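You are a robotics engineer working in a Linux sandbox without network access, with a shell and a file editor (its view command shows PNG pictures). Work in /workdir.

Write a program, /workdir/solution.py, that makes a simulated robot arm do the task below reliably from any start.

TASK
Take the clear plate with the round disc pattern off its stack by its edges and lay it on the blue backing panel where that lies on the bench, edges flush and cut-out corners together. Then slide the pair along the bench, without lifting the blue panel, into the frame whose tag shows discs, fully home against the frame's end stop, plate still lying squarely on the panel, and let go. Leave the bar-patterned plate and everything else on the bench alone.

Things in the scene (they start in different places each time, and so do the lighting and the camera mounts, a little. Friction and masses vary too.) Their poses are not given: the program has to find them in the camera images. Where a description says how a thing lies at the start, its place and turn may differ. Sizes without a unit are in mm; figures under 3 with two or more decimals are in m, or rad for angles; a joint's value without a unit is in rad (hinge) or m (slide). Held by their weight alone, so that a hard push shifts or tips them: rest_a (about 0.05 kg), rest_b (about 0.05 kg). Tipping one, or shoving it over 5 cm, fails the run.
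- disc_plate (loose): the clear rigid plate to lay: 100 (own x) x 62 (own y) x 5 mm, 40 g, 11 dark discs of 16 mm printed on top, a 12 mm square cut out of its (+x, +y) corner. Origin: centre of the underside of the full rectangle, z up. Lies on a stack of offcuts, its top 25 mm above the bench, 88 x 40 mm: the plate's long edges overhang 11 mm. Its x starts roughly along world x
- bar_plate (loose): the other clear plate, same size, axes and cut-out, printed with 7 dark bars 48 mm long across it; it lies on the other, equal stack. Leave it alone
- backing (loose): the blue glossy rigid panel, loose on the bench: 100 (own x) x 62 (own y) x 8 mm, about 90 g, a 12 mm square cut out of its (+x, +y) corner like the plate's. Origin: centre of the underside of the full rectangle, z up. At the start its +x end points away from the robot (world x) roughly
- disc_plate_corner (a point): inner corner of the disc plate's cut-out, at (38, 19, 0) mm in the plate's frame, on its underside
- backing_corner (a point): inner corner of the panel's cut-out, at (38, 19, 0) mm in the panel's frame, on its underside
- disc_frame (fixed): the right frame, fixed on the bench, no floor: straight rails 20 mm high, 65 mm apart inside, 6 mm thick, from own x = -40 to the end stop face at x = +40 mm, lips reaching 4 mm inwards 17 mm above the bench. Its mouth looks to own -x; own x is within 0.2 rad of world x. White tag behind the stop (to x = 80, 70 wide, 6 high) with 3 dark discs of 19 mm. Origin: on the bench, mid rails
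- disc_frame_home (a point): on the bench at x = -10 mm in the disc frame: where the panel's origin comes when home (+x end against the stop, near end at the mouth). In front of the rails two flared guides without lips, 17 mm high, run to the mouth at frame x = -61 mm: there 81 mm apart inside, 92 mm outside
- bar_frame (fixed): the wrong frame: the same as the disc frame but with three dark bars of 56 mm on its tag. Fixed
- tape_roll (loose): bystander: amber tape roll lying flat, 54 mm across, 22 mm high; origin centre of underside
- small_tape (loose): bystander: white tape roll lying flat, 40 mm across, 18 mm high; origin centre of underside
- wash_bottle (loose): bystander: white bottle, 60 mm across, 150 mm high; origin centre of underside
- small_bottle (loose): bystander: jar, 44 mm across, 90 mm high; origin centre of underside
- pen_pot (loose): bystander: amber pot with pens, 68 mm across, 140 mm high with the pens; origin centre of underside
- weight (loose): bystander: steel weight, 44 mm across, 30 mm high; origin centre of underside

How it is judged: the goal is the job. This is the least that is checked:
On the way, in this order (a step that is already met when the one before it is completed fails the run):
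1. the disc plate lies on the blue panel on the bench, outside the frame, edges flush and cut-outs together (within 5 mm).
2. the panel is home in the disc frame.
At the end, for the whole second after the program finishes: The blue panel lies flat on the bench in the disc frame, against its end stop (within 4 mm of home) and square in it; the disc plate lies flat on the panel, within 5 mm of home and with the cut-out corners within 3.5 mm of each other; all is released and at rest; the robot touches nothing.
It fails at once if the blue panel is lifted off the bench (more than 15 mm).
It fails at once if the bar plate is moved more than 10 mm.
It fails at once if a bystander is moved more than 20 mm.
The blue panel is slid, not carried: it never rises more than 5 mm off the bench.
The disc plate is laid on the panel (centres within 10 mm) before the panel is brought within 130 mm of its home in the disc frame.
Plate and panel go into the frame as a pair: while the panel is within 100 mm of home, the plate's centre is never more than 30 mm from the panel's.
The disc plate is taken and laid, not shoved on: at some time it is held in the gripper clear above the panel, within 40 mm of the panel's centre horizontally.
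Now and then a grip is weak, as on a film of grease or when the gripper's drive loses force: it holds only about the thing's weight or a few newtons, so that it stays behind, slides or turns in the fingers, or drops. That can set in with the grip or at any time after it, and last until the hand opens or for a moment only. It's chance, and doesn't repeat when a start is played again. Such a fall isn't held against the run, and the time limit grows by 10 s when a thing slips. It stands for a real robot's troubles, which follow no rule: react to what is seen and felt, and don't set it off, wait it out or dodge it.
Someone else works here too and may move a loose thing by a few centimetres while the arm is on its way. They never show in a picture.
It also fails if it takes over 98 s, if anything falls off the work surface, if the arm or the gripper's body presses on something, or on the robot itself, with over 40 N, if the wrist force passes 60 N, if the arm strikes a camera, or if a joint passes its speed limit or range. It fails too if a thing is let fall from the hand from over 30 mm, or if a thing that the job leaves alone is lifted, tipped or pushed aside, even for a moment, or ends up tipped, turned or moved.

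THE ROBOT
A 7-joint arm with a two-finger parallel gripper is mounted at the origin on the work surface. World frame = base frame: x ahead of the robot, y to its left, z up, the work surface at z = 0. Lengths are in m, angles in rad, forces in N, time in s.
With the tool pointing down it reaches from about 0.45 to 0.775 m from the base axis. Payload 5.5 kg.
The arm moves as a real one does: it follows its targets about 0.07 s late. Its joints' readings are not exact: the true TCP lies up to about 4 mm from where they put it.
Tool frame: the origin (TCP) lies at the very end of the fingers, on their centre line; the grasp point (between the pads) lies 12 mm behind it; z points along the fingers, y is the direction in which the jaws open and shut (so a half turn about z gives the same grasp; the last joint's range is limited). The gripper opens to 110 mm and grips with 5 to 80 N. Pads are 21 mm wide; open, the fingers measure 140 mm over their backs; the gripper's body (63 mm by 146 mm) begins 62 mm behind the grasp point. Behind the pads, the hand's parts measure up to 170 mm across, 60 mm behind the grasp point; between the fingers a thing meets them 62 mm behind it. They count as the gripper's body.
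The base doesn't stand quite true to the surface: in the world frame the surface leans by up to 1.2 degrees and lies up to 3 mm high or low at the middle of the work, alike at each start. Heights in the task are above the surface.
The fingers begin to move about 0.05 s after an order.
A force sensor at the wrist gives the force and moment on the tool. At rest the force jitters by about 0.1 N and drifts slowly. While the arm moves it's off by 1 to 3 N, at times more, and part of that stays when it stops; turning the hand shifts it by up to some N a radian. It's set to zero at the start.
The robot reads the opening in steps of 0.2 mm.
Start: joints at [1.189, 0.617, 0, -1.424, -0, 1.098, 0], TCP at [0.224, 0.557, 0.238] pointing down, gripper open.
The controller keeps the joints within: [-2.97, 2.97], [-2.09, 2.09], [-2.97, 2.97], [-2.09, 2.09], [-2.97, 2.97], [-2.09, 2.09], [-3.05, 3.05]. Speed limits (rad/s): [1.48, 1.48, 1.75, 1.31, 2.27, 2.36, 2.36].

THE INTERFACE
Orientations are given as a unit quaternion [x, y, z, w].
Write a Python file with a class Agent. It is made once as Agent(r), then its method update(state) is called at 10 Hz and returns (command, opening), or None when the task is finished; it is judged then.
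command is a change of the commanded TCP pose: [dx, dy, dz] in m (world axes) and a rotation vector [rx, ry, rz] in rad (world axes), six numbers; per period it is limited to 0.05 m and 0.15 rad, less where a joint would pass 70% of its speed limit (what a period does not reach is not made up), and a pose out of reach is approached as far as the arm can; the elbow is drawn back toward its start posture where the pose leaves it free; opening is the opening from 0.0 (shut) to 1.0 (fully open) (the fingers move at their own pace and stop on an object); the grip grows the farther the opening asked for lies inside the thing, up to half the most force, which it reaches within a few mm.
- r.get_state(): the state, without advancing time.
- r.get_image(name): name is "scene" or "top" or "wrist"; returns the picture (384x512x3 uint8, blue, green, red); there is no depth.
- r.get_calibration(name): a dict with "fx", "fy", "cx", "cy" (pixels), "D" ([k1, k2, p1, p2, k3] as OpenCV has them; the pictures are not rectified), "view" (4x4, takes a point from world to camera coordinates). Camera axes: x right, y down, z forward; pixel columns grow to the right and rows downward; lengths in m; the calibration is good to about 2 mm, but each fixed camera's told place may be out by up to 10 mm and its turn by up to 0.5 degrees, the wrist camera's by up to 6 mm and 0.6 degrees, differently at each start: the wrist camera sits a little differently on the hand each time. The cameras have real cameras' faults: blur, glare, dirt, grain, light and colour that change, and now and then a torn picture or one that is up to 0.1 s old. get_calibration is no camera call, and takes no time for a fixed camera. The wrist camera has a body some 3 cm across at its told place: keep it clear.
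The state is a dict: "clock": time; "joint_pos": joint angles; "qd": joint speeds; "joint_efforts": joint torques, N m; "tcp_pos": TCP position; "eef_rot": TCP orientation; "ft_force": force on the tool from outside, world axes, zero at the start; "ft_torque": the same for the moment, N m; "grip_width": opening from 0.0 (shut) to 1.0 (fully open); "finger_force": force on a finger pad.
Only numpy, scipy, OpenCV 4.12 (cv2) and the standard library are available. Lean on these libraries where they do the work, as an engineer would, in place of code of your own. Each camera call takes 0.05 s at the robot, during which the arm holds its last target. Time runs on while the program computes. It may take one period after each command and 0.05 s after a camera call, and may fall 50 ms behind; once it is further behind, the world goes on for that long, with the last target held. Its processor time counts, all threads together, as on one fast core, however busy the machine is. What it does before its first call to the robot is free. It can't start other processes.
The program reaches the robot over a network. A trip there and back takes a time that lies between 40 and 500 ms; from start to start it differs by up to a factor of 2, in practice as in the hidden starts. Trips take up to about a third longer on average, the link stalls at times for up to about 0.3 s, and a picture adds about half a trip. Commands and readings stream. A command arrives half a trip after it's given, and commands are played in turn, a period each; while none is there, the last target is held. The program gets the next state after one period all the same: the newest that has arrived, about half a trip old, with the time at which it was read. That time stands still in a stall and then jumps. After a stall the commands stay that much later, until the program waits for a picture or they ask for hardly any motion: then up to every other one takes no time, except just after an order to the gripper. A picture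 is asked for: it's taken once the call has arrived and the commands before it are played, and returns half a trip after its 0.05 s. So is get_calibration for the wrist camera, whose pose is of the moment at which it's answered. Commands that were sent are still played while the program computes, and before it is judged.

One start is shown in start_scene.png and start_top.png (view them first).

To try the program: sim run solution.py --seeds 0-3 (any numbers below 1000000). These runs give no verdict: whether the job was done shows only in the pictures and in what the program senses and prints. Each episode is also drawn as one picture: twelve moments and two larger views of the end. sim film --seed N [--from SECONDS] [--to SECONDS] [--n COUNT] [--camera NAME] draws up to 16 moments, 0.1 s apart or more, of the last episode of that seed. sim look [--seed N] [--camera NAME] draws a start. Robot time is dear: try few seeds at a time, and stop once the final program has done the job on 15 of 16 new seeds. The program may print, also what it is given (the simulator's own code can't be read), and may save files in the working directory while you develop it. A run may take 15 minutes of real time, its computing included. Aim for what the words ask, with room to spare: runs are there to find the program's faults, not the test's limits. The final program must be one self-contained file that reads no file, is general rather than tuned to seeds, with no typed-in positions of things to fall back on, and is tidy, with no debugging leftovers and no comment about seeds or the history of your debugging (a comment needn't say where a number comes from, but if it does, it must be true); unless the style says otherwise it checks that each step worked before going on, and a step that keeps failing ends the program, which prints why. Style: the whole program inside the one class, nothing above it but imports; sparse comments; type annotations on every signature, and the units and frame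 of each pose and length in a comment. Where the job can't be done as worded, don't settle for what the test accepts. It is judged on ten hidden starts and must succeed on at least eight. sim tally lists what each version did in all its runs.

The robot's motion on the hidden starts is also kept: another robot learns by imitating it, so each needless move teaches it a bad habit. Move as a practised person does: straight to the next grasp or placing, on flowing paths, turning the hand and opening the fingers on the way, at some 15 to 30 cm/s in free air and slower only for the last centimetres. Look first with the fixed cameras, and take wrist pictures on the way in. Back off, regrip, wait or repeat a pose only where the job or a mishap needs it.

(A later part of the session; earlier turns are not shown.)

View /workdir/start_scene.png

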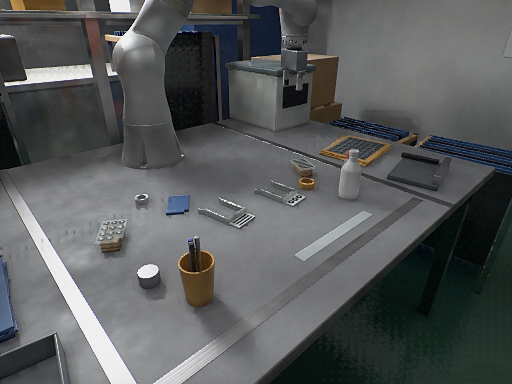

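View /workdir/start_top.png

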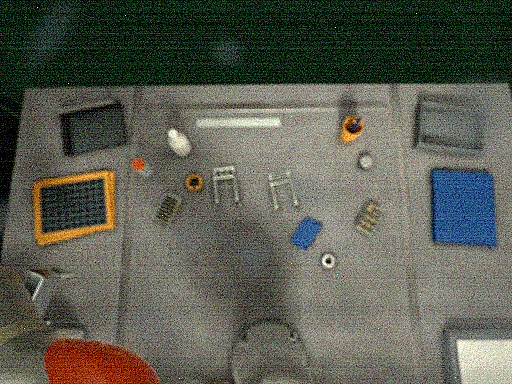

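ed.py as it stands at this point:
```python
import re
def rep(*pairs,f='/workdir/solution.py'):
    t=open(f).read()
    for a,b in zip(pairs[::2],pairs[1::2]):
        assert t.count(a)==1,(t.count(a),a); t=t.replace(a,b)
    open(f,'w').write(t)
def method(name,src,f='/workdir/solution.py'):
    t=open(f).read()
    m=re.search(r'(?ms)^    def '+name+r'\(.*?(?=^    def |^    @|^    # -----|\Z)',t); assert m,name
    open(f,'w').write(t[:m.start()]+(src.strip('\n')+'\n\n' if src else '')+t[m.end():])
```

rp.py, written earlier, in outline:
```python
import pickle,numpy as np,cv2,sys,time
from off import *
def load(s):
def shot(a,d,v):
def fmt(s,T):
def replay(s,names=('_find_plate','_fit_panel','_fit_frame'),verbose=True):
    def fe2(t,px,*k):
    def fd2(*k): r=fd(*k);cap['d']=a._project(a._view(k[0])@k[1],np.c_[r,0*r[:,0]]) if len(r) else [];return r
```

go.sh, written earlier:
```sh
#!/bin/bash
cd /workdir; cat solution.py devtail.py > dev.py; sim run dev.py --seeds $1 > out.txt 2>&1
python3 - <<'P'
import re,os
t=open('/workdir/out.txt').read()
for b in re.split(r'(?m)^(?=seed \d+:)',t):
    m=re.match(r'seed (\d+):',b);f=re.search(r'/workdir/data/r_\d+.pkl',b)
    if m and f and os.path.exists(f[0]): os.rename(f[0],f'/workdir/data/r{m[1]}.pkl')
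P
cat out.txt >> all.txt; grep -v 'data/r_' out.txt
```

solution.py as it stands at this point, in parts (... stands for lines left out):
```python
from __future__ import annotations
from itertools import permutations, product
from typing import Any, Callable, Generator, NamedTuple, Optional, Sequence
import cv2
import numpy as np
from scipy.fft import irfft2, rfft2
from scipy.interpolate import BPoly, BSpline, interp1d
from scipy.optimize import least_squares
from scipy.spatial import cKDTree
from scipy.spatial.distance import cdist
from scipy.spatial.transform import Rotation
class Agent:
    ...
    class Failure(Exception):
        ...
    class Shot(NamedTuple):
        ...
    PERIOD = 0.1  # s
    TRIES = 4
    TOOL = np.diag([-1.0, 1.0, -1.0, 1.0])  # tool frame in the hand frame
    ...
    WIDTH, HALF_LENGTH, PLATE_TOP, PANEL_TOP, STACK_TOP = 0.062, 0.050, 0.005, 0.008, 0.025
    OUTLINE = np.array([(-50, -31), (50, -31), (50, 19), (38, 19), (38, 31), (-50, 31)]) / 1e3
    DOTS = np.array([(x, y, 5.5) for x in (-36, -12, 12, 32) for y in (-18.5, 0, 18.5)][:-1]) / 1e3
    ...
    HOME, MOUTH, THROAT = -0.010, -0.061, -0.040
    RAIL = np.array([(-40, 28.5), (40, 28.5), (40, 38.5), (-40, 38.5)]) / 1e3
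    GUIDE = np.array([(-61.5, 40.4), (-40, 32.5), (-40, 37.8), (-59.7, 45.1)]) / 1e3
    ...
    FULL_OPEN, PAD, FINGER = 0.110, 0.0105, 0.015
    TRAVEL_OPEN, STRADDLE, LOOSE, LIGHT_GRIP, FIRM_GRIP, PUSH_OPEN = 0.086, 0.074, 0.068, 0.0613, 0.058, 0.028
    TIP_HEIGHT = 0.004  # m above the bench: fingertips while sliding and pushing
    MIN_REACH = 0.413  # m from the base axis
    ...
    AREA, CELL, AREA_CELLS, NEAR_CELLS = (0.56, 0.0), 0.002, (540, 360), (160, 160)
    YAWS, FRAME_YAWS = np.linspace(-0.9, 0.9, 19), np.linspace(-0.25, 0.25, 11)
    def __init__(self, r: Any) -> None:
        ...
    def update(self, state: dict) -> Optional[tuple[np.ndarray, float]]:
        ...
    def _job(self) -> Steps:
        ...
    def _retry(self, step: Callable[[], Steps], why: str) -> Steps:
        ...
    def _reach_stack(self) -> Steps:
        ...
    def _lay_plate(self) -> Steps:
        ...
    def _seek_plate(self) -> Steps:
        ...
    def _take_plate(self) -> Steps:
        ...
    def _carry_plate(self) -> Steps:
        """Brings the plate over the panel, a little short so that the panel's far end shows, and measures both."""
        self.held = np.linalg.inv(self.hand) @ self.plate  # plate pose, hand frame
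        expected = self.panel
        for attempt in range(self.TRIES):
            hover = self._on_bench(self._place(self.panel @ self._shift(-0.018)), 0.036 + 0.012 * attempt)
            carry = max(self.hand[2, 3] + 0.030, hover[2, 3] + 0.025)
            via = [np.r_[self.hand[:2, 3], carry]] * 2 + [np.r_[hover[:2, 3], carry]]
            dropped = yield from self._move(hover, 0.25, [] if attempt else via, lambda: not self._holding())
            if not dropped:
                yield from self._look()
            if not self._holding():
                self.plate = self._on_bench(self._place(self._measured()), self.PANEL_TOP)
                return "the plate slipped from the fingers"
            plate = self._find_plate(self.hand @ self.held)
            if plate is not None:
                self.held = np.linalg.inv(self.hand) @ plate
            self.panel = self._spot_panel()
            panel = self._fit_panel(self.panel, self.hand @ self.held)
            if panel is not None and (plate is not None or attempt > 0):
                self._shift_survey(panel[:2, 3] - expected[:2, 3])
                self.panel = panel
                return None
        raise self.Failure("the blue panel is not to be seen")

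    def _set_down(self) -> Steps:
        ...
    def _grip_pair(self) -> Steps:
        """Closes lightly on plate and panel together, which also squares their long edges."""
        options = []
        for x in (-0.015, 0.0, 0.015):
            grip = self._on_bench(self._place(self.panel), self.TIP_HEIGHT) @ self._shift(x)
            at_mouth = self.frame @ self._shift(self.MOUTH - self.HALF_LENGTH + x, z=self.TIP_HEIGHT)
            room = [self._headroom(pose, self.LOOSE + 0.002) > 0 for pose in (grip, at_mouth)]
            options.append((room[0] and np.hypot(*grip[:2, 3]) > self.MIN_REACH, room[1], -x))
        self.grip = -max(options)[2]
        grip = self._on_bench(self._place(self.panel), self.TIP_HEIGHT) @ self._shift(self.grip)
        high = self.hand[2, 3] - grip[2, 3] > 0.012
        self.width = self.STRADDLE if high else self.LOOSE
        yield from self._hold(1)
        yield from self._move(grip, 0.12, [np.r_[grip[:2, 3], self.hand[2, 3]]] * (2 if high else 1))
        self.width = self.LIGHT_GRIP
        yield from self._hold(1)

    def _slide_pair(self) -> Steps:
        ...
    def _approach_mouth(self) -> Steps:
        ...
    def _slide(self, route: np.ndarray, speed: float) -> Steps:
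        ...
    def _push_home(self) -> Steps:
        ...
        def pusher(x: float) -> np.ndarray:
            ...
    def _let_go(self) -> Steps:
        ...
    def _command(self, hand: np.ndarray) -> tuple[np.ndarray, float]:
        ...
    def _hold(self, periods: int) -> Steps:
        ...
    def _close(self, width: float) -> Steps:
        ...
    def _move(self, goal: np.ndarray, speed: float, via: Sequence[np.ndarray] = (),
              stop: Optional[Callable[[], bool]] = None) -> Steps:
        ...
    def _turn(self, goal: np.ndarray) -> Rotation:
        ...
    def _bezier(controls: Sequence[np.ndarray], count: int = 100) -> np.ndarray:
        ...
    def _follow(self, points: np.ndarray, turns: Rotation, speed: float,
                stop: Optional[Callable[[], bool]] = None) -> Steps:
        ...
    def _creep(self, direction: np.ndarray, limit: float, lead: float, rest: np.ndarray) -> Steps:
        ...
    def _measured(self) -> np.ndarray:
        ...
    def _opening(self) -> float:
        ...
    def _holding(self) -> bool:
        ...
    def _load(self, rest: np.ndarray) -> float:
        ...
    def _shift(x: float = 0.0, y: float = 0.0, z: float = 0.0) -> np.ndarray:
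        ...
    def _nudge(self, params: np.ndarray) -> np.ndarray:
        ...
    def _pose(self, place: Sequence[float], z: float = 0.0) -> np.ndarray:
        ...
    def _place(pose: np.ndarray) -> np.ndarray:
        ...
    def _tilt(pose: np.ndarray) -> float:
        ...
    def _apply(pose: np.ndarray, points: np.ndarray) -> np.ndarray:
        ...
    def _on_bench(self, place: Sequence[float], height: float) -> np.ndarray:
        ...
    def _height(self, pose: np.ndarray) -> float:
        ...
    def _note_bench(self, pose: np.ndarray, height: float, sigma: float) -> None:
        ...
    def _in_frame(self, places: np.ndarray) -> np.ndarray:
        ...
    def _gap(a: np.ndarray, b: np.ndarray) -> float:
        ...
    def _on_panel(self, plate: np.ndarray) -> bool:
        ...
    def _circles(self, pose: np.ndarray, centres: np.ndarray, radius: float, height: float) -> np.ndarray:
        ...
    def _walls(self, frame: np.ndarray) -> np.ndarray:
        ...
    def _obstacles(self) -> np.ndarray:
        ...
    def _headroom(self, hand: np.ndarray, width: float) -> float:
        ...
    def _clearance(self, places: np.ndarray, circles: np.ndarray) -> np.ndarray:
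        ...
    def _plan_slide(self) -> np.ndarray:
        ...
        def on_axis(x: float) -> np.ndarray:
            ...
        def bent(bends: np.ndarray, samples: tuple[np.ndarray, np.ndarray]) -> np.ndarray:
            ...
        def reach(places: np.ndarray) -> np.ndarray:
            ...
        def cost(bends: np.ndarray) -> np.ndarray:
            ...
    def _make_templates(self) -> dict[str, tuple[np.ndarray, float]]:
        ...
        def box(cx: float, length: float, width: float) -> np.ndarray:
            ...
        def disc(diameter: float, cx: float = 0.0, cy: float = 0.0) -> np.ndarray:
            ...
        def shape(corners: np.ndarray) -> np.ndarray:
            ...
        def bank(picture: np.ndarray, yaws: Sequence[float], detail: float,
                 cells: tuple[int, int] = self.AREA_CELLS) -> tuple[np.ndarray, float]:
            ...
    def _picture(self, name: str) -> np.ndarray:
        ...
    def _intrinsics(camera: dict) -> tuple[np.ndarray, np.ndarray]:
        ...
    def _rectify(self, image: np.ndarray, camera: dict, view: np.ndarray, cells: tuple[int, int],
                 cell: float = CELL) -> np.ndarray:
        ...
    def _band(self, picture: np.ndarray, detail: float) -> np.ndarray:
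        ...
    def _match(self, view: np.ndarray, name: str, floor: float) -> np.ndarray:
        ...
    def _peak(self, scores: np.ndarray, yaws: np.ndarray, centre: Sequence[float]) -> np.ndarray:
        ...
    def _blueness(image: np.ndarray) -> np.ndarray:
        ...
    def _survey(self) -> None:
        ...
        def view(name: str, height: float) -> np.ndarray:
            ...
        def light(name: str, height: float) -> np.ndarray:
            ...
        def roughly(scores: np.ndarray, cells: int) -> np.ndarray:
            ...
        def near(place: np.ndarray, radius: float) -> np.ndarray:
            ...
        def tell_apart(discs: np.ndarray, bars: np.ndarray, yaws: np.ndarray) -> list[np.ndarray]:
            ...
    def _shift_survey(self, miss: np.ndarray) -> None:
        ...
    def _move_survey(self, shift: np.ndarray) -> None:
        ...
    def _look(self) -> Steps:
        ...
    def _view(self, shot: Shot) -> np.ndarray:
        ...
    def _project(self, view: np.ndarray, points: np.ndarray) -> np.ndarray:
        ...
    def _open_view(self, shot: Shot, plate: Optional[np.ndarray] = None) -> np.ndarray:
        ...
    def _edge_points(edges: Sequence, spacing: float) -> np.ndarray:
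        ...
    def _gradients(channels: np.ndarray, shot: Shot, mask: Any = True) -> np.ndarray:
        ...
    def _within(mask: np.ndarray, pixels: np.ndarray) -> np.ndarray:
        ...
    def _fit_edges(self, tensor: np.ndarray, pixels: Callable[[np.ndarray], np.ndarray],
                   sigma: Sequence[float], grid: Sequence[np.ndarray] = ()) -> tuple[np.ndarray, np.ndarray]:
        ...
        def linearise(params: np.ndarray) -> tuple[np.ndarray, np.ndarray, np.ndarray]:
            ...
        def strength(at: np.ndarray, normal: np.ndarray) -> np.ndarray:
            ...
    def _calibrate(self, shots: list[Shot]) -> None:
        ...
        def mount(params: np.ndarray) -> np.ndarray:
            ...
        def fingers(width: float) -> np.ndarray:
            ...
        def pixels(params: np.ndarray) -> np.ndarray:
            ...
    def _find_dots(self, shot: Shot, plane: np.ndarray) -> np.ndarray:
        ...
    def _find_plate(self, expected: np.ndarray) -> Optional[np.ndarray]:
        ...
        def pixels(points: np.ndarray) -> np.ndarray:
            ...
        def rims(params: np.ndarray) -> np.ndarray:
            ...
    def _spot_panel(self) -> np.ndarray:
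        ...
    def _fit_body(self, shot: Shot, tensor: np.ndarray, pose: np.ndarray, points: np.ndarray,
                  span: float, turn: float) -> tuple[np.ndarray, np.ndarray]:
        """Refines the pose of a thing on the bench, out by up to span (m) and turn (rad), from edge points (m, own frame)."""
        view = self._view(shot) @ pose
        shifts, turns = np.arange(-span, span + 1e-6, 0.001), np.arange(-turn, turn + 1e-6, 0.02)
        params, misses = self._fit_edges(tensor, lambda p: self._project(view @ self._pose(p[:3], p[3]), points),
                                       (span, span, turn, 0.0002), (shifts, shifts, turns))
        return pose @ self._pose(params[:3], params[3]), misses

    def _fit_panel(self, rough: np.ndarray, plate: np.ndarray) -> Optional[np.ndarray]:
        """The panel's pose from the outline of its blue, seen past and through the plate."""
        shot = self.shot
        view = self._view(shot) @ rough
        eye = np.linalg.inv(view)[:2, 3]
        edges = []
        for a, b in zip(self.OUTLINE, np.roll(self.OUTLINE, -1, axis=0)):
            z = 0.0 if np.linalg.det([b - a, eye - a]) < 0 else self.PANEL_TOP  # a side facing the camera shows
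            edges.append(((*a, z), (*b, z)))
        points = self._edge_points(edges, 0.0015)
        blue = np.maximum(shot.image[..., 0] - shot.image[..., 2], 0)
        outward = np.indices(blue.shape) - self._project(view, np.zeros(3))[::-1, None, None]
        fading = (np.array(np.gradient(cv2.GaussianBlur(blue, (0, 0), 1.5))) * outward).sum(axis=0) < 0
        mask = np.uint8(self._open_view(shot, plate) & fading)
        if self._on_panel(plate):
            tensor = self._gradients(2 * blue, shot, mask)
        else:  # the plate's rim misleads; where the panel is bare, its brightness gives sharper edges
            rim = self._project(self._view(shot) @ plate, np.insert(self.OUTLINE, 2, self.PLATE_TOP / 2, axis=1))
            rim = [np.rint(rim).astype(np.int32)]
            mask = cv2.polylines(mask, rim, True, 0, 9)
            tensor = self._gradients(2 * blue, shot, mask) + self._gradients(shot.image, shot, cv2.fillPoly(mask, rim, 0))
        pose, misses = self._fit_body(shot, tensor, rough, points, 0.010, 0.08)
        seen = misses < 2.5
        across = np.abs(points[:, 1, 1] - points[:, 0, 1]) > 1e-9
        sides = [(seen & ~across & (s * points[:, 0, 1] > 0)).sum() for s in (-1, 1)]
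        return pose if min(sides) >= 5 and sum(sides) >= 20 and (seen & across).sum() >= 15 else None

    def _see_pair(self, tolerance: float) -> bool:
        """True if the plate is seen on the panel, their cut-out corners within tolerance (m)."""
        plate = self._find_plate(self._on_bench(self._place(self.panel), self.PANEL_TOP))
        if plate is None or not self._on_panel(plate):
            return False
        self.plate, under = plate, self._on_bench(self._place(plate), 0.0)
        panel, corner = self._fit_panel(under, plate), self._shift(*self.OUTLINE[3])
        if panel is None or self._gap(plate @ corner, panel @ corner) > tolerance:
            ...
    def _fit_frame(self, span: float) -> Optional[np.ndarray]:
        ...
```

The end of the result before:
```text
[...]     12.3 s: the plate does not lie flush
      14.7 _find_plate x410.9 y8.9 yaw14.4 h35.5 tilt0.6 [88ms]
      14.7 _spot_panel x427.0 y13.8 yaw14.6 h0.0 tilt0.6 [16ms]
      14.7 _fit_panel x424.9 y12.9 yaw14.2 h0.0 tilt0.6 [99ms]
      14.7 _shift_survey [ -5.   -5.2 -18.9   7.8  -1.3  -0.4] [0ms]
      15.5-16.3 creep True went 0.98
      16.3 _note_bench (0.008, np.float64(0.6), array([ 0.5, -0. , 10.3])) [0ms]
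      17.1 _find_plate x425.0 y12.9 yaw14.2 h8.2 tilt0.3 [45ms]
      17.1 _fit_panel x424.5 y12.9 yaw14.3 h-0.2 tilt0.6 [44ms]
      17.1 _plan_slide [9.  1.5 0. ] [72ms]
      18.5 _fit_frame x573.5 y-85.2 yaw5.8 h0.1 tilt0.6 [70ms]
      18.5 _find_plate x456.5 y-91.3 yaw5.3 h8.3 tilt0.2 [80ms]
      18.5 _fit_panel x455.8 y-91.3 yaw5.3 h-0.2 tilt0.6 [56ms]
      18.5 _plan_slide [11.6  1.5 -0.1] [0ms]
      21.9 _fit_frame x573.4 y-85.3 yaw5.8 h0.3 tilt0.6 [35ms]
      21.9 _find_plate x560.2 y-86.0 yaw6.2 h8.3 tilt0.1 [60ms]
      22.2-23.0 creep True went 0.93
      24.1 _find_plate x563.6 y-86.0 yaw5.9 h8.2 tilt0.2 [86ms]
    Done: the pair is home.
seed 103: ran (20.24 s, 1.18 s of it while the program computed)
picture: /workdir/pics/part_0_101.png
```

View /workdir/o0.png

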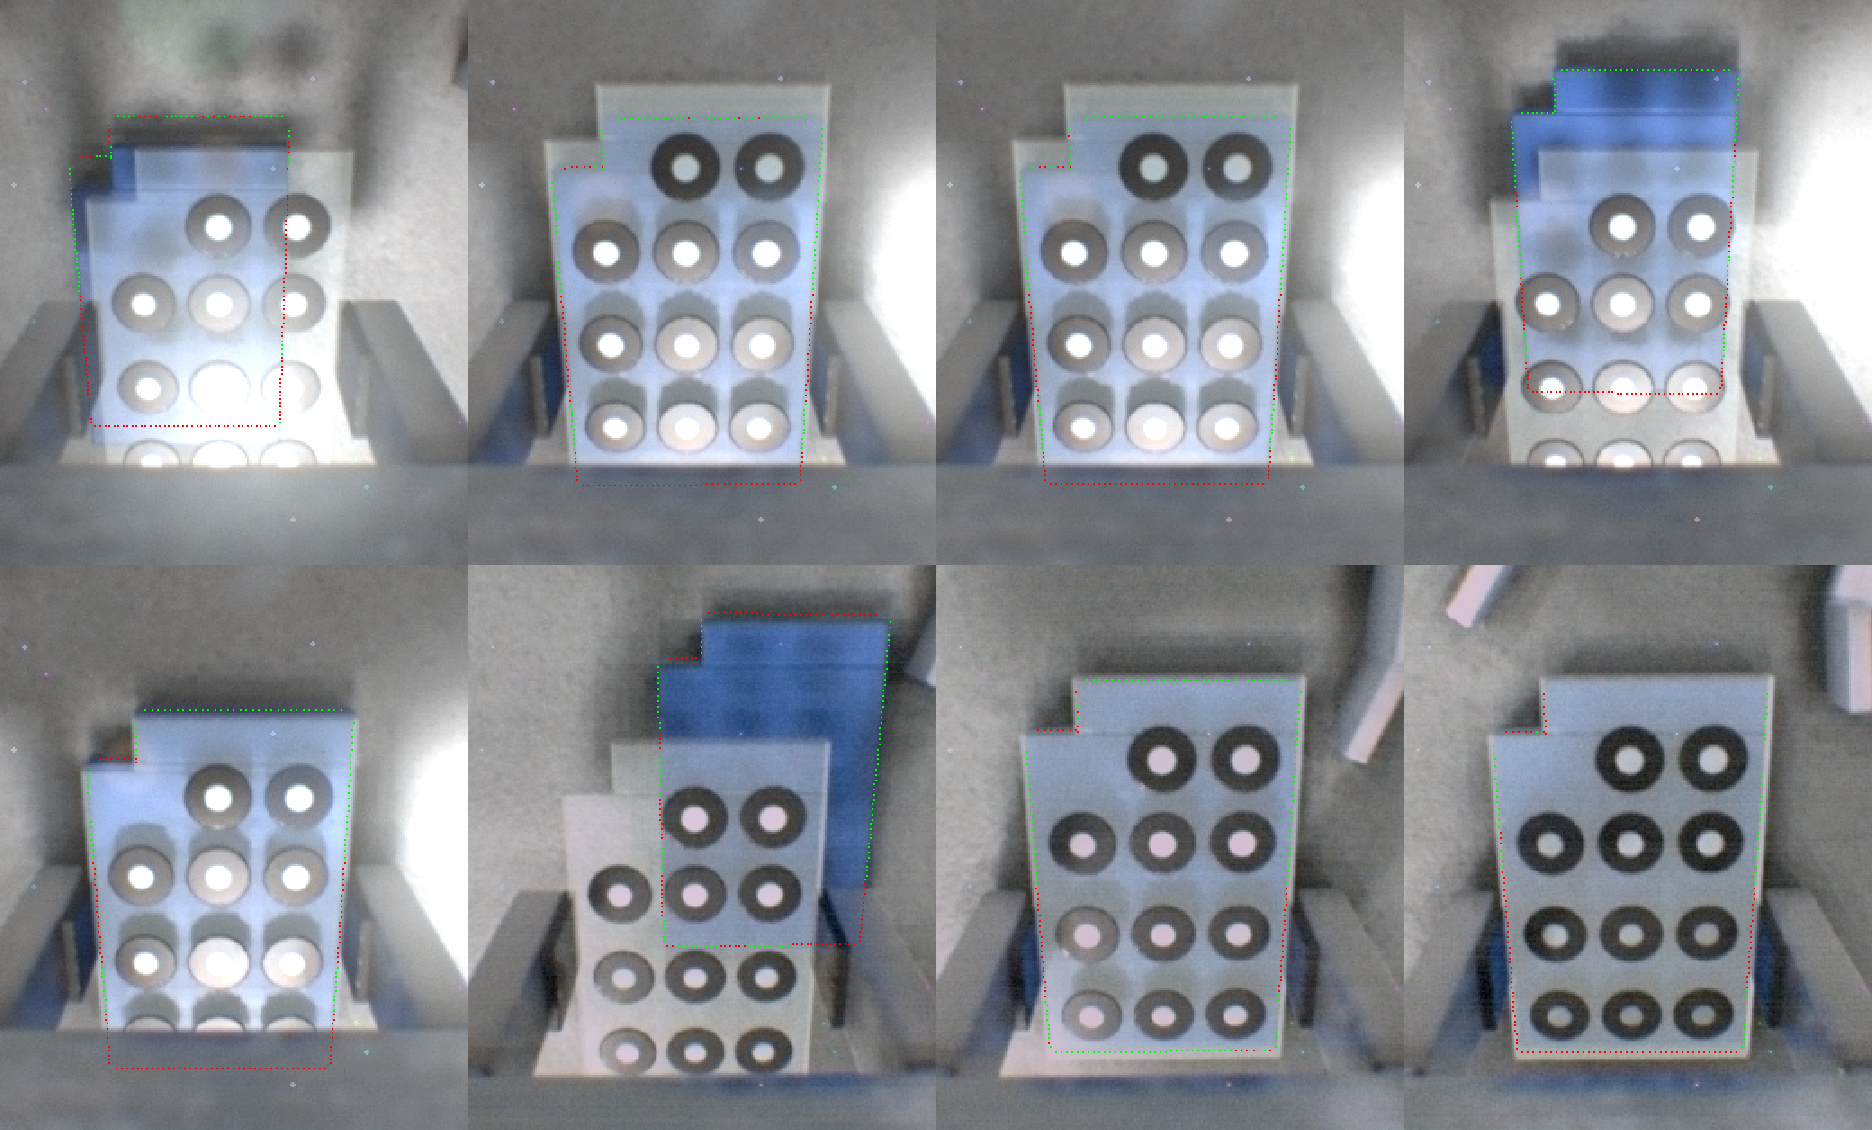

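```bash
cd /workdir; python3 - <<'E'
from ed import *
rep("""        for a, b in zip(self.OUTLINE, np.roll(self.OUTLINE, -1, axis=0)):""","""        for a, b in zip(self.OUTLINE, self.OUTLINE[1:]):  # not the near end, which the discs' shadows blur""",
"""            tensor = self._gradients(2 * blue, shot, mask) + self._gradients(shot.image, shot, cv2.fillPoly(mask, rim, 0))
""","""            bare = cv2.fillPoly(mask * cv2.dilate(np.uint8(self._blueness(shot.image) > 0.15), None), rim, 0)
            tensor = self._gradients(2 * blue, shot, mask) + self._gradients(shot.image, shot, bare)
""")
E
cat > t2.py <<'E'
from rp import *
import glob
# hover fit and laid fit against where the plate was then seen
for f in sorted(glob.glob('data/r[0-9]*.pkl')):
    s=f[6:-4];d,a=load(s);C=[c for c in d['calls'] if c[0]=='_fit_panel'];R=[]
    for c in C:
        for k,v in c[2].items(): setattr(a,k,v)
        A=[shot(a,d,v) for v in c[1]];a.shot=A[0];R.append((a._fit_panel(*A[1:]),A[2],a._on_panel(A[2]),A[1]))
    o=''
    for i,(r,pl,on,ro) in enumerate(R):
        ref=pl if on else (R[i+1][1] if i+1<len(R) else pl)
        o+=' | '+('L' if on else 'H')+('None' if r is None else ' %5.1f %5.1f %4.1f'%tuple(a._place(np.linalg.inv(ref)@r)*[1e3,1e3,57.3]))
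        if not on and r is not None: o+=' (spot %4.1f %4.1f %4.1f)'%tuple(a._place(np.linalg.inv(r)@ro)*[1e3,1e3,57.3])
    print(s.rjust(4),o[:170])
E
python3 t2.py
```

```text
   0  | H  -0.2   0.7 -0.3 (spot  3.7 -0.9  1.0) | L   0.8  -0.1  0.2 | L   0.9  -0.2  0.5
   1  | H   0.2  -0.1 -0.2 (spot  3.2 -0.3 -2.7) | L   0.8   0.1 -0.1 | L   0.7   0.1 -0.1
  10  | H  -0.0  -0.0 -0.1 (spot  1.6  0.5 -0.0) | L  -0.3  -0.3  0.4 | L  -0.3  -0.0  0.1
 100  | H  -0.3   0.1 -0.1 (spot  1.7  0.1 -0.6) | L  -0.4   0.0 -0.0 | L  -0.4   0.0  0.1
 101  | H  -0.2  -0.1 -0.1 (spot  0.9  0.8 -1.0) | L  -0.5   0.0 -0.1 | L  -0.5   0.1  0.0
 102  | H  -6.4  -0.2  0.0 (spot -0.3  0.6  1.3) | L  -9.1   0.0  0.2 | L  -8.9   0.1  0.2 | H  -0.0  -0.0 -0.0 (spot  2.2  0.3  0.4) | L  -0.4   0.0  0.0 | L  -0.6   0.1 -0.0
 103  | H  -0.1   0.1 -0.1 (spot  1.6 -0.3 -0.1) | L  -0.6   0.0  0.2 | L  -0.6  -0.1  0.2
  11  | H  -0.1  -0.1  0.0 (spot  1.9 -0.2 -0.3) | L   0.1   0.3 -0.2 | L  -0.2   0.3 -0.3
  16  | H  -0.1  -0.0 -0.1 (spot  1.0  0.2 -0.8) | L  -1.1   0.2 -0.2 | L  -1.2   0.1 -0.3
   2  | H  -0.0   0.1 -0.2 (spot  0.6  0.4 -0.6) | L  -1.3   0.3 -0.4 | L  -1.4   0.3 -0.5
  28  | H  -0.3  -0.0  0.0 (spot  1.7 -0.8  1.8) | L  -2.3  -0.4  1.0 | L  -2.3  -0.4  1.1
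   3  | H  -0.2  -0.1  0.1 (spot  1.7  0.1 -1.2) | L  -0.2  -0.2  0.7 | L  -0.0  -0.1  0.5
  35  | H  -1.9  -0.2 -0.0 (spot  1.2 -0.4  1.1) | L  -2.4   0.2 -0.1 | L  -2.8  -0.1  0.4
   4  | H  -0.5  -0.2  0.2 (spot  1.8  1.0 -1.0) | L  -0.2   0.5 -0.3 | L  -0.2   0.2  0.0 | L  -0.2   0.1  0.2 | L  -0.2   0.2  0.0 | L  -0.1   0.0  1.0 | L  -0.1  -0.1  0.4
  43  | H  -0.2  -0.1  0.1 (spot  1.3  0.1 -0.7) | L  -0.7   0.0  0.1 | L  -0.3   0.3 -0.1
   5  | H   0.1  -0.1 -0.2 (spot  1.9 -0.4  1.3) | L   0.5   0.2 -0.2 | LNone | L   0.5   0.1 -0.3
   7  | H  -0.2   0.0 -0.2 (spot  3.5  0.1  0.4) | L   0.3  -0.1  0.3 | L   0.4  -0.0  0.2
   8  | H  16.9   0.4 -0.2 (spot  0.1  0.3 -0.3) | H  -0.1  -0.0  0.1 (spot  2.0 -0.0  0.9) | L  -0.0  -0.2  0.7 | L  -0.1  -0.2  0.5
   9  | HNone | L   0.2   0.1  0.1 | L   0.2   0.2 -0.1
```

```bash
cd /workdir; python3 - <<'E'
from rp import *
o=[x[0][60:270,140:390] for s in (28,9,102,2,16,35) for x in replay(s,('_fit_panel',),False)[:2]]
sheet([cv2.resize(i,None,fx=2,fy=2,interpolation=cv2.INTER_NEAREST) for i in o],4)
E
```

View /workdir/o0.png

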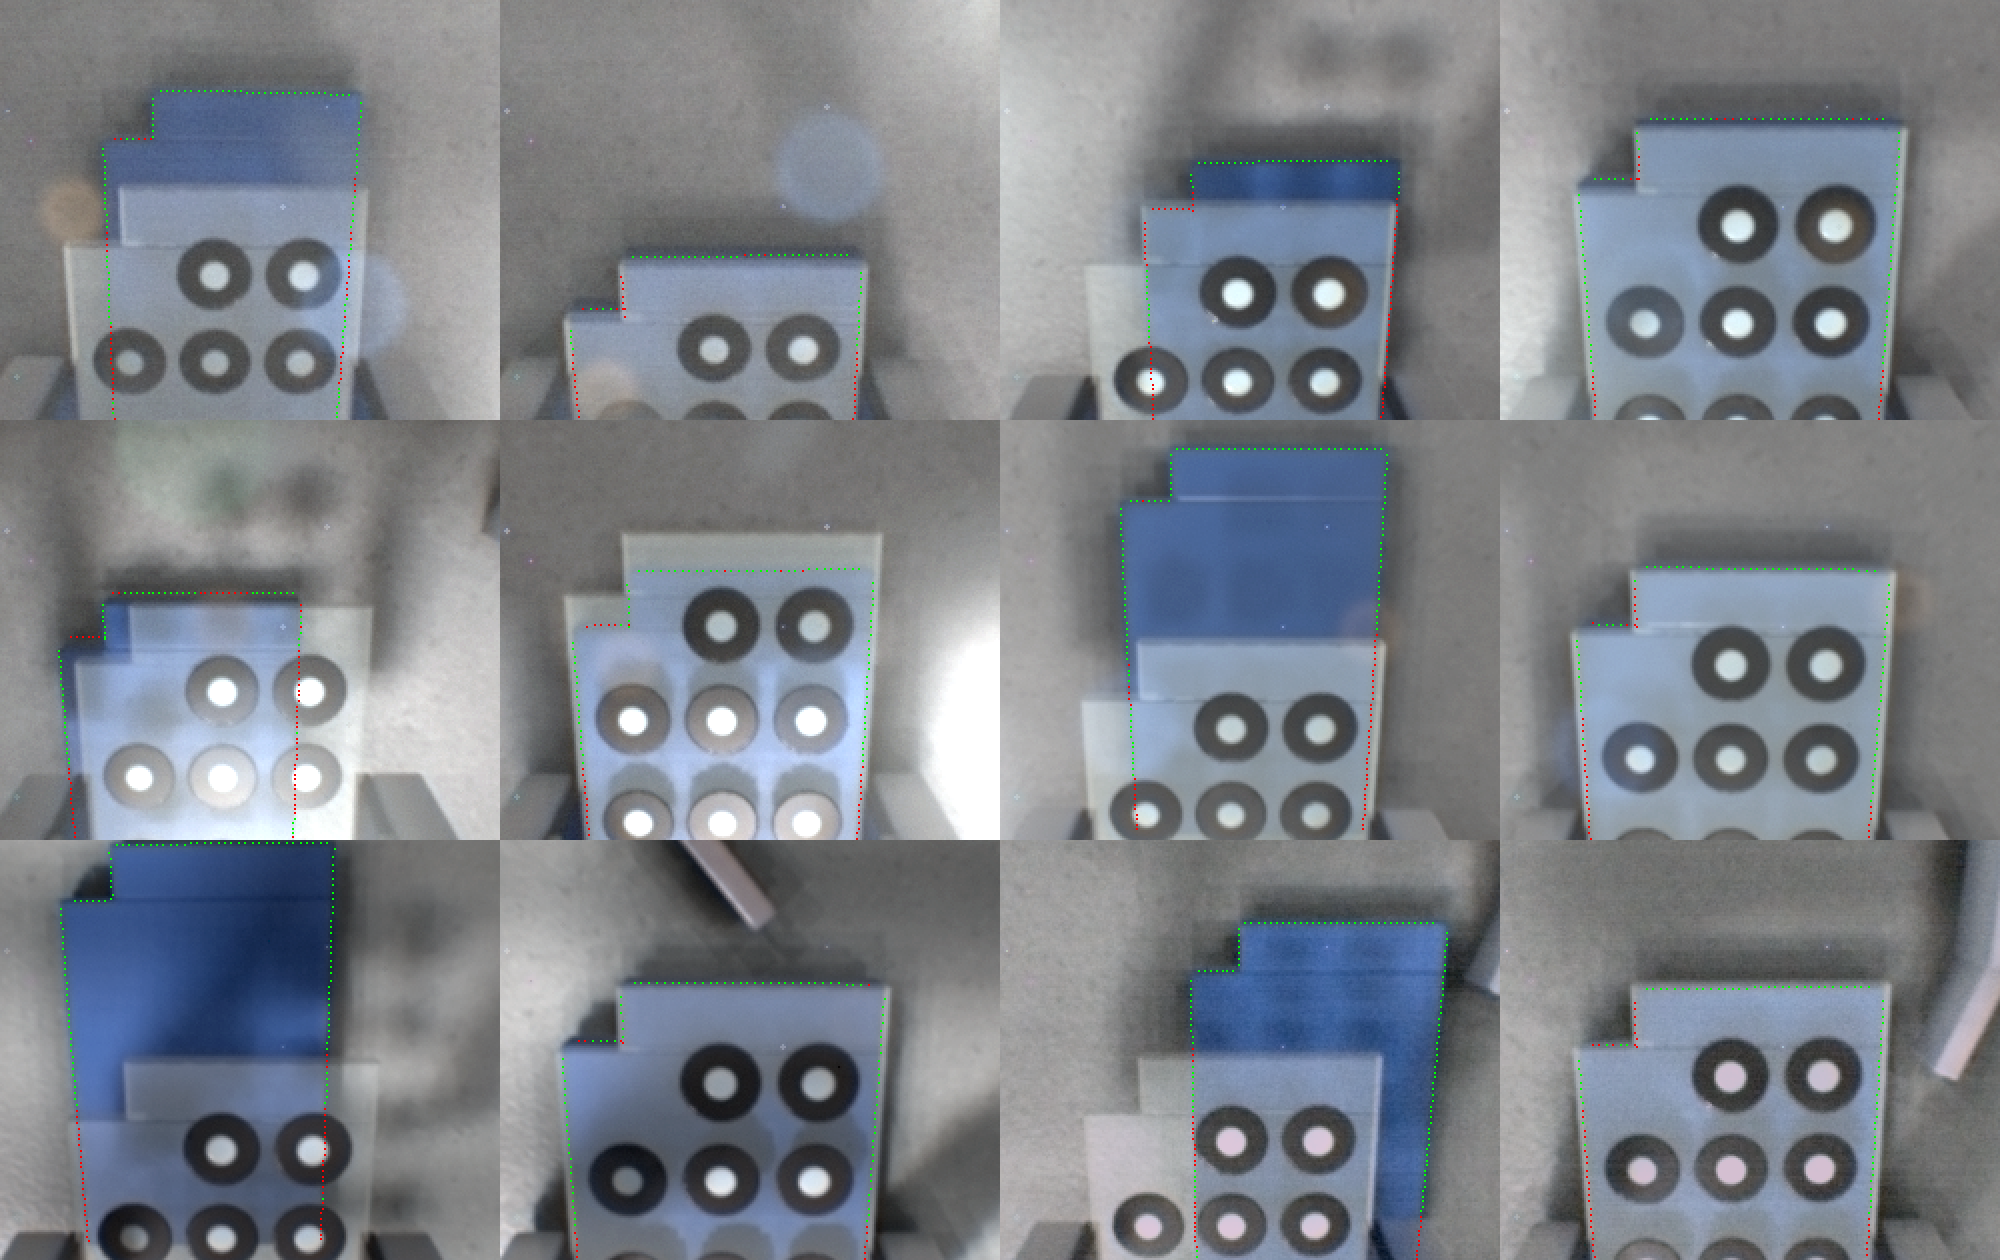

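```bash
cd /workdir; python3 - <<'E'
from ed import *
method('_fit_panel','''
    def _fit_panel(self, rough: np.ndarray, plate: np.ndarray) -> Optional[np.ndarray]:
        """The panel's pose from the outline of its blue, seen past a held plate or through a laid one."""
        shot, laid = self.shot, self._on_panel(plate)
        view = self._view(shot) @ rough
        eye, edges = np.linalg.inv(view)[:2, 3], []
        for a, b in zip(self.OUTLINE, self.OUTLINE[1:]):  # not the near end, which the discs' shadows blur
            # A side that faces the camera widens the outline, though it is dark and adds little blue.
            z = self.PANEL_TOP * (1.0 if np.linalg.det([b - a, eye - a]) > 0 else 0.4 * laid)
            edges.append(((*a, z), (*b, z)))
        points = self._edge_points(edges, 0.0015)

        blue = np.maximum(shot.image[..., 0] - shot.image[..., 2], 0)
        outward = np.indices(blue.shape) - self._project(view, np.zeros(3))[::-1, None, None]
        fading = (np.array(np.gradient(cv2.GaussianBlur(blue, (0, 0), 1.5))) * outward).sum(axis=0) < 0
        trusted = np.uint8(self._open_view(shot, plate) & fading)
        if laid:
            tensor = self._gradients(2 * blue, shot, trusted)
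        else:  # the plate's rim misleads; where the panel is bare, its brightness gives sharper edges
            rim = self._project(self._view(shot) @ plate, np.insert(self.OUTLINE, 2, self.PLATE_TOP / 2, axis=1))
            rim = [np.rint(rim).astype(np.int32)]
            past_rim = cv2.polylines(trusted, rim, True, 0, 9)
            trusted = cv2.fillPoly(past_rim * cv2.dilate(np.uint8(self._blueness(shot.image) > 0.12), None), rim, 0)
            tensor = self._gradients(2 * blue, shot, past_rim) + self._gradients(shot.image, shot, trusted)

        pose, misses = self._fit_body(shot, tensor, rough, points, 0.007, 0.08)
        seen, across = misses < 2.5, points[:, 1, 1] != points[:, 0, 1]
        far_end = seen & across & (self._within(trusted, self._project(self._view(shot) @ pose, points[:, 0])) > 0)
        return pose if far_end.sum() >= 15 and (seen & ~across).sum() >= 15 else None
''')
rep("""            at_mouth = self.frame @ self._shift(self.MOUTH - self.HALF_LENGTH + x, z=self.TIP_HEIGHT)
            room = [self._headroom(pose, self.LOOSE + 0.002) > 0 for pose in (grip, at_mouth)]
            options.append((room[0] and np.hypot(*grip[:2, 3]) > self.MIN_REACH, room[1], -x))
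""","""            room = self._headroom(grip, self.LOOSE + 0.002) > 0 and np.hypot(*grip[:2, 3]) > self.MIN_REACH
            self.grip = x
            at_mouth = self._clearance(self._place(self.frame @ self._shift(self.MOUTH - self.HALF_LENGTH))[None], self._obstacles())
            options.append((room, min(at_mouth.min(), 0.005), -x))
""","self._shift(-0.018)","self._shift(-0.022)")
E
python3 t2.py | cut -c1-140
cat > inj.py <<'E'

_Dev = Agent
class Agent(_Dev):
    # development only: provoke mishaps from a safe height
    def _carry_plate(s):
        if getattr(s,'did',0): return (yield from super()._carry_plate())
        s.did=1; mode=MODES.get(round(float(s.rec.d['topc']['view'][0,3]),5),0); print('mode',mode)
        P=s.panel
        tgt={0:s._on_bench(s._place(P@s._shift(0,.11*np.sign(s.plate[1,3]-P[1,3])))+[0,0,.3],.02),
             1:s._on_bench(s._place(P@s._shift(.01,.032))+[0,0,.1],.024),
             2:s._on_bench(s._place(P@s._shift(-.0,-.03))+[0,0,-.9],.024),
             3:s._on_bench(s._place(s.frame@s._shift(-.02,.045)),.028)}.get(mode)
        if tgt is None: return (yield from super()._carry_plate())
        yield from s._move(tgt,.25,[np.r_[s.hand[:2,3],.06]]*2+[np.r_[tgt[:2,3],.07]]*2)
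        s.width=.075; yield from s._hold(5); yield from s._move(s._shift(z=.02)@s.hand,.1)
        s.plate=s._on_bench(s._place(s.hand),s.PANEL_TOP); return 'injected drop'
    def _slide(s,route,speed):
        if MODES.get(round(float(s.rec.d['topc']['view'][0,3]),5),0)==4 and not getattr(s,'did2',0):
            s.did2=1; g=super()._slide(route,speed); n=0
            while True:
                try: c=next(g)
                except StopIteration as e: return e.value
                n+=1; yield (c[0],.0635/.11 if 7<=n<10 else c[1])
        return (yield from super()._slide(route,speed))
E
python3 - <<'E'
import pickle
M={round(float(pickle.load(open(f'/workdir/data/s{s}.pkl','rb'))['topc']['view'][0,3]),5):m for s,m in((0,0),(1,1),(5,2),(7,3),(10,4))}
open('/workdir/inj.py','a').write(f'MODES={M}\n')
E
sed 's/devtail.py >/devtail.py inj.py >/' go.sh > goi.sh; bash goi.sh 0,1,5,7,10 | grep -v -E "_note|_plan|_calib|drawn" | cut -c1-130
```

```text
   0  | H  -0.2   0.7 -0.3 (spot  3.7 -0.9  1.0) | L   1.3  -0.1  0.2 | L   1.4  -0.0  0.2
   1  | H   0.2  -0.1 -0.2 (spot  3.2 -0.3 -2.7) | L   1.2   0.1 -0.1 | L   1.1   0.1 -0.1
  10  | H  -0.0  -0.0 -0.1 (spot  1.6  0.5 -0.0) | L   0.2  -0.3  0.3 | L   0.1   0.0  0.0
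 100  | H  -0.3   0.1 -0.1 (spot  1.7  0.1 -0.6) | L   0.1   0.1 -0.0 | L   0.1   0.0  0.1
 101  | H  -0.2  -0.1 -0.1 (spot  0.9  0.8 -1.0) | L  -0.1   0.0 -0.1 | L  -0.1   0.1  0.0
 102  | HNone | L  -8.6   0.0  0.2 | L  -8.4   0.1  0.2 | H  -0.0  -0.0 -0.0 (spot  2.2  0.3  0.4) | L   0.2   0.0  0.0 | L   0.0   0.1  0.0
 103  | H  -0.1   0.1 -0.1 (spot  1.6 -0.3 -0.1) | L  -0.1   0.2 -0.1 | L  -0.1  -0.0  0.1
  11  | H  -0.1  -0.1  0.0 (spot  1.9 -0.2 -0.3) | L   0.5   0.3 -0.2 | L   0.3   0.3 -0.4
  16  | H  -0.1  -0.0 -0.1 (spot  1.0  0.2 -0.8) | L  -0.6   0.2 -0.2 | L  -0.7   0.1 -0.3
   2  | H  -0.0   0.1 -0.2 (spot  0.6  0.4 -0.6) | L  -0.8   0.3 -0.6 | L  -0.9   0.3 -0.5
  28  | H  -0.2  -0.0  0.0 (spot  1.7 -0.8  1.8) | L  -1.3  -0.4  0.9 | L  -1.3  -0.4  1.1
   3  | H  -0.2  -0.1  0.1 (spot  1.7  0.1 -1.2) | L   0.6  -0.2  0.6 | L   0.7  -0.1  0.5
  35  | H  -1.9  -0.2 -0.0 (spot  1.2 -0.4  1.1) | L  -1.9   0.2 -0.1 | L  -2.2   0.3 -0.1
   4  | H  -0.5  -0.2  0.2 (spot  1.8  1.0 -1.0) | L   0.1   0.5 -0.3 | L   0.2   0.3 -0.1 | L   0.2   0.3 -0.1 | L   0.2   0.3 -0.1 | L   0
  43  | H  -0.2  -0.1  0.1 (spot  1.3  0.1 -0.7) | L   0.3   0.0  0.1 | L   0.6   0.2 -0.1
   5  | H   0.1  -0.1 -0.2 (spot  1.9 -0.4  1.3) | L   0.8   0.2 -0.2 | LNone | L   0.9   0.1 -0.3
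   7  | H  -0.2   0.0 -0.2 (spot  3.5  0.1  0.4) | L   0.7  -0.1  0.2 | L   0.8  -0.0  0.1
   8  | H  16.9   0.5 -0.2 (spot  0.1  0.3 -0.3) | H  -0.1  -0.0  0.1 (spot  2.0 -0.0  0.9) | L   0.3  -0.2  0.7 | L   0.3  -0.2  0.5
   9  | H  -0.0   0.1  0.1 (spot  2.4  0.5 -0.2) | L   0.6   0.1  0.1 | L   0.6   0.2 -0.1
seed 0: ran (25.05 s, 0.76 s of it while the program computed)
  peaks (forces smoothed over 0.04 s; joint_speed as a share of its limit): {'wrist_N': 21.18, 'joint_speed': 0.42}
  printed:
      0.0 _survey ['x560.3 y199.4 yaw-46.2 h25.0 tilt0.6', 'x472.7 y-70.8 yaw-16.5 h0.0 tilt0.6', 'x606.5 y34.8 yaw2.2 h0.0 tilt0.
      5.1 _find_plate x556.0 y200.4 yaw-46.5 h25.2 tilt1.0 [46ms]
      5.1 _shift_survey [-4.3  1. ] [0ms]
    mode 0
      10.5 _find_plate x499.8 y36.7 yaw0.4 h-0.0 tilt0.8 [48ms]
    10.5 s: injected drop
      13.5 _find_plate x447.2 y-63.6 yaw-16.5 h34.6 tilt0.8 [42ms]
      13.5 _spot_panel x469.5 y-73.9 yaw-16.0 h0.0 tilt0.6 [12ms]
      13.5 _fit_panel x468.3 y-73.2 yaw-17.0 h-0.1 tilt0.6 [52ms]
      13.5 _shift_survey [-4.3  1.  -0.  -3.4] [0ms]
      14.3-15.2 creep True went 0.91
      16.2 _find_plate x468.4 y-73.4 yaw-17.0 h8.0 tilt0.8 [45ms]
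      16.2 _fit_panel x468.5 y-73.5 yaw-16.9 h-0.3 tilt0.6 [28ms]
      17.6 _fit_frame x604.7 y33.3 yaw2.4 h0.3 tilt0.6 [42ms]
      17.6 _find_plate x484.6 y25.7 yaw1.8 h8.0 tilt0.7 [40ms]
      17.6 _fit_panel x484.7 y25.8 yaw1.9 h-0.3 tilt0.6 [20ms]
      21.0 _fit_frame x604.3 y33.4 yaw2.5 h0.1 tilt0.6 [24ms]
      21.0 _find_plate x591.3 y32.5 yaw2.2 h7.9 tilt0.7 [44ms]
      21.3-22.5 creep True went 1.46
      23.7 _find_plate x594.9 y33.0 yaw2.4 h8.0 tilt0.5 [43ms]
    Done: the pair is home.
seed 1: ran (17.36 s, 0.79 s of it while the program computed)
  peaks (forces smoothed over 0.04 s; joint_speed as a share of its limit): {'wrist_N': 2.27, 'joint_speed': 0.33}
  printed:
      0.0 _survey ['x537.9 y-177.0 yaw28.2 h25.0 tilt0.6', 'x526.8 y-40.7 yaw12.8 h0.0 tilt0.6', 'x691.0 y-3.9 yaw10.8 h0.0 tilt0.
      5.5 _find_plate x543.7 y-196.7 yaw28.0 h25.6 tilt0.4 [44ms]
      5.5 _shift_survey [  5.8 -19.7] [0ms]
    mode 1
      10.6 _find_plate x533.7 y-19.6 yaw22.5 h6.7 tilt10.6 [47ms]
      10.6 _spot_panel x538.1 y-56.4 yaw13.2 h0.0 tilt0.6 [12ms]
    10.6 s: injected drop
      13.3 _find_plate x546.3 y-54.5 yaw13.6 h37.0 tilt4.9 [39ms]
      13.3 _spot_panel x538.5 y-55.0 yaw13.7 h0.0 tilt0.6 [11ms]
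      13.3 _fit_panel None [32ms]
      14.2 _find_plate x546.6 y-53.0 yaw14.1 h49.0 tilt4.9 [43ms]
      14.2 _spot_panel x538.9 y-55.7 yaw13.9 h0.0 tilt0.6 [8ms]
      14.2 _fit_panel None [44ms]
      15.1 _find_plate x547.0 y-53.7 yaw14.3 h61.0 tilt4.9 [40ms]
      15.1 _spot_panel x538.2 y-55.3 yaw14.2 h0.0 tilt0.6 [9ms]
      15.1 _fit_panel None [45ms]
      16.0 _find_plate x546.3 y-53.3 yaw14.6 h73.0 tilt4.9 [44ms]
      16.0 _spot_panel x537.8 y-55.0 yaw14.4 h0.0 tilt0.6 [7ms]
      16.0 _fit_panel None [36ms]
    Stopped: the blue panel is not to be seen
seed 5: ran (26.16 s, 0.97 s of it while the program computed)
  peaks (forces smoothed over 0.04 s; joint_speed as a share of its limit): {'wrist_N': 15.43, 'joint_speed': 0.47}
  printed:
      0.0 _survey ['x404.6 y-190.4 yaw-1.5 h25.0 tilt0.6', 'x552.3 y-65.5 yaw5.6 h0.0 tilt0.6', 'x665.1 y39.5 yaw3.7 h0.0 tilt0.6'
      5.6 _find_plate x405.7 y-196.5 yaw-2.2 h25.8 tilt0.3 [40ms]
      5.6 _shift_survey [ 1.1 -6.1] [0ms]
    mode 2
      11.0 _find_plate x556.4 y-102.9 yaw-45.6 h7.1 tilt7.7 [44ms]
      11.0 _spot_panel x558.2 y-67.6 yaw4.5 h0.0 tilt0.6 [10ms]
    11.0 s: injected drop
      14.3 _find_plate x536.4 y-69.4 yaw4.5 h35.4 tilt0.8 [41ms]
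      14.3 _spot_panel x558.4 y-66.2 yaw4.3 h0.0 tilt0.6 [8ms]
      14.3 _fit_panel x557.4 y-66.8 yaw5.6 h-0.1 tilt0.6 [43ms]
      14.3 _shift_survey [ 1.1 -6.1 -0.8  0.8] [0ms]
      15.0-16.3 creep True went 1.13
      17.4 _find_plate x557.6 y-66.8 yaw5.6 h7.7 tilt0.4 [44ms]
      17.4 _fit_panel x557.2 y-66.5 yaw5.6 h-0.2 tilt0.6 [32ms]
      18.9 _fit_frame x671.3 y39.4 yaw3.9 h0.1 tilt0.6 [42ms]
      18.9 _find_plate x547.6 y23.2 yaw4.0 h7.7 tilt0.5 [44ms]
      18.9 _fit_panel x547.3 y23.5 yaw3.9 h-0.2 tilt0.6 [26ms]
      22.3 _fit_frame x670.8 y39.5 yaw3.7 h-0.1 tilt0.6 [26ms]
      22.3 _find_plate x658.1 y38.3 yaw3.7 h7.9 tilt0.5 [51ms]
      22.6-23.6 creep True went 1.44
      24.8 _find_plate x661.5 y38.4 yaw3.8 h7.9 tilt0.3 [77ms]
    Done: the pair is home.
seed 7: ran (23.97 s, 0.54 s of it while the program computed)
  peaks (forces smoothed over 0.04 s; joint_speed as a share of its limit): {'wrist_N': 8.84, 'joint_speed': 0.42}
  printed:
      0.0 _survey ['x521.5 y-206.8 yaw-3.1 h25.0 tilt0.6', 'x435.4 y27.3 yaw-14.0 h0.0 tilt0.6', 'x700.4 y146.7 yaw-11.1 h0.0 tilt
      5.7 _find_plate x519.7 y-210.8 yaw-2.6 h25.6 tilt0.5 [43ms]
      5.7 _shift_survey [-1.8 -3.9] [0ms]
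    mode 3
      11.9 _find_plate x699.6 y235.0 yaw-9.3 h-0.4 tilt0.8 [55ms]
    11.9 s: injected drop
      15.5 _find_plate x699.7 y235.0 yaw-9.3 h-0.3 tilt0.8 [48ms]
    15.5 s: the fingers missed the plate
      19.0 _find_plate x699.7 y234.9 yaw-9.3 h-0.2 tilt0.8 [50ms]
    19.0 s: the fingers missed the plate
      22.6 _find_plate x699.7 y235.0 yaw-9.3 h-0.2 tilt0.8 [42ms]
    22.6 s: the fingers missed the plate
    Stopped: the plate could not be laid flush on the panel
seed 10: ran (20.23 s, 0.78 s of it while the program computed)
  peaks (forces smoothed over 0.04 s; joint_speed as a share of its limit): {'wrist_N': 19.62, 'joint_speed': 0.43}
  printed:
      0.0 _survey ['x496.0 y323.5 yaw-4.9 h25.0 tilt0.6', 'x437.9 y37.7 yaw-8.5 h0.0 tilt0.6', 'x616.6 y-162.8 yaw0.9 h0.0 tilt0.6
      4.2 _find_plate x494.1 y320.7 yaw-4.5 h25.6 tilt0.8 [45ms]
      4.2 _shift_survey [-1.9 -2.9] [0ms]
    mode 4
      7.9 _find_plate x414.2 y38.1 yaw-8.5 h35.5 tilt0.9 [46ms]
      7.9 _spot_panel x442.2 y36.7 yaw-8.1 h0.0 tilt0.6 [8ms]
      7.9 _fit_panel x441.5 y36.3 yaw-8.0 h0.0 tilt0.6 [44ms]
      7.9 _shift_survey [-1.9 -2.9  5.5  1.4] [0ms]
      8.8-9.7 creep True went 0.81
      10.7 _find_plate x441.5 y36.2 yaw-7.9 h7.8 tilt0.7 [62ms]
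      10.7 _fit_panel x441.4 y36.0 yaw-7.6 h-0.2 tilt0.6 [28ms]
      12.8 _fit_frame x623.4 y-165.3 yaw0.5 h0.1 tilt0.6 [36ms]
      12.8 _find_plate x501.9 y-162.7 yaw0.9 h7.8 tilt0.5 [44ms]
      12.8 _fit_panel x501.9 y-162.6 yaw0.7 h-0.3 tilt0.6 [24ms]
      16.3 _fit_frame x623.0 y-165.6 yaw0.5 h-0.0 tilt0.6 [51ms]
      16.3 _find_plate x610.1 y-165.6 yaw0.5 h8.1 tilt0.4 [84ms]
      16.6-17.7 creep True went 1.26
      18.9 _find_plate x613.6 y-165.6 yaw0.4 h8.2 tilt0.3 [50ms]
    Done: the pair is home.
5 run
```

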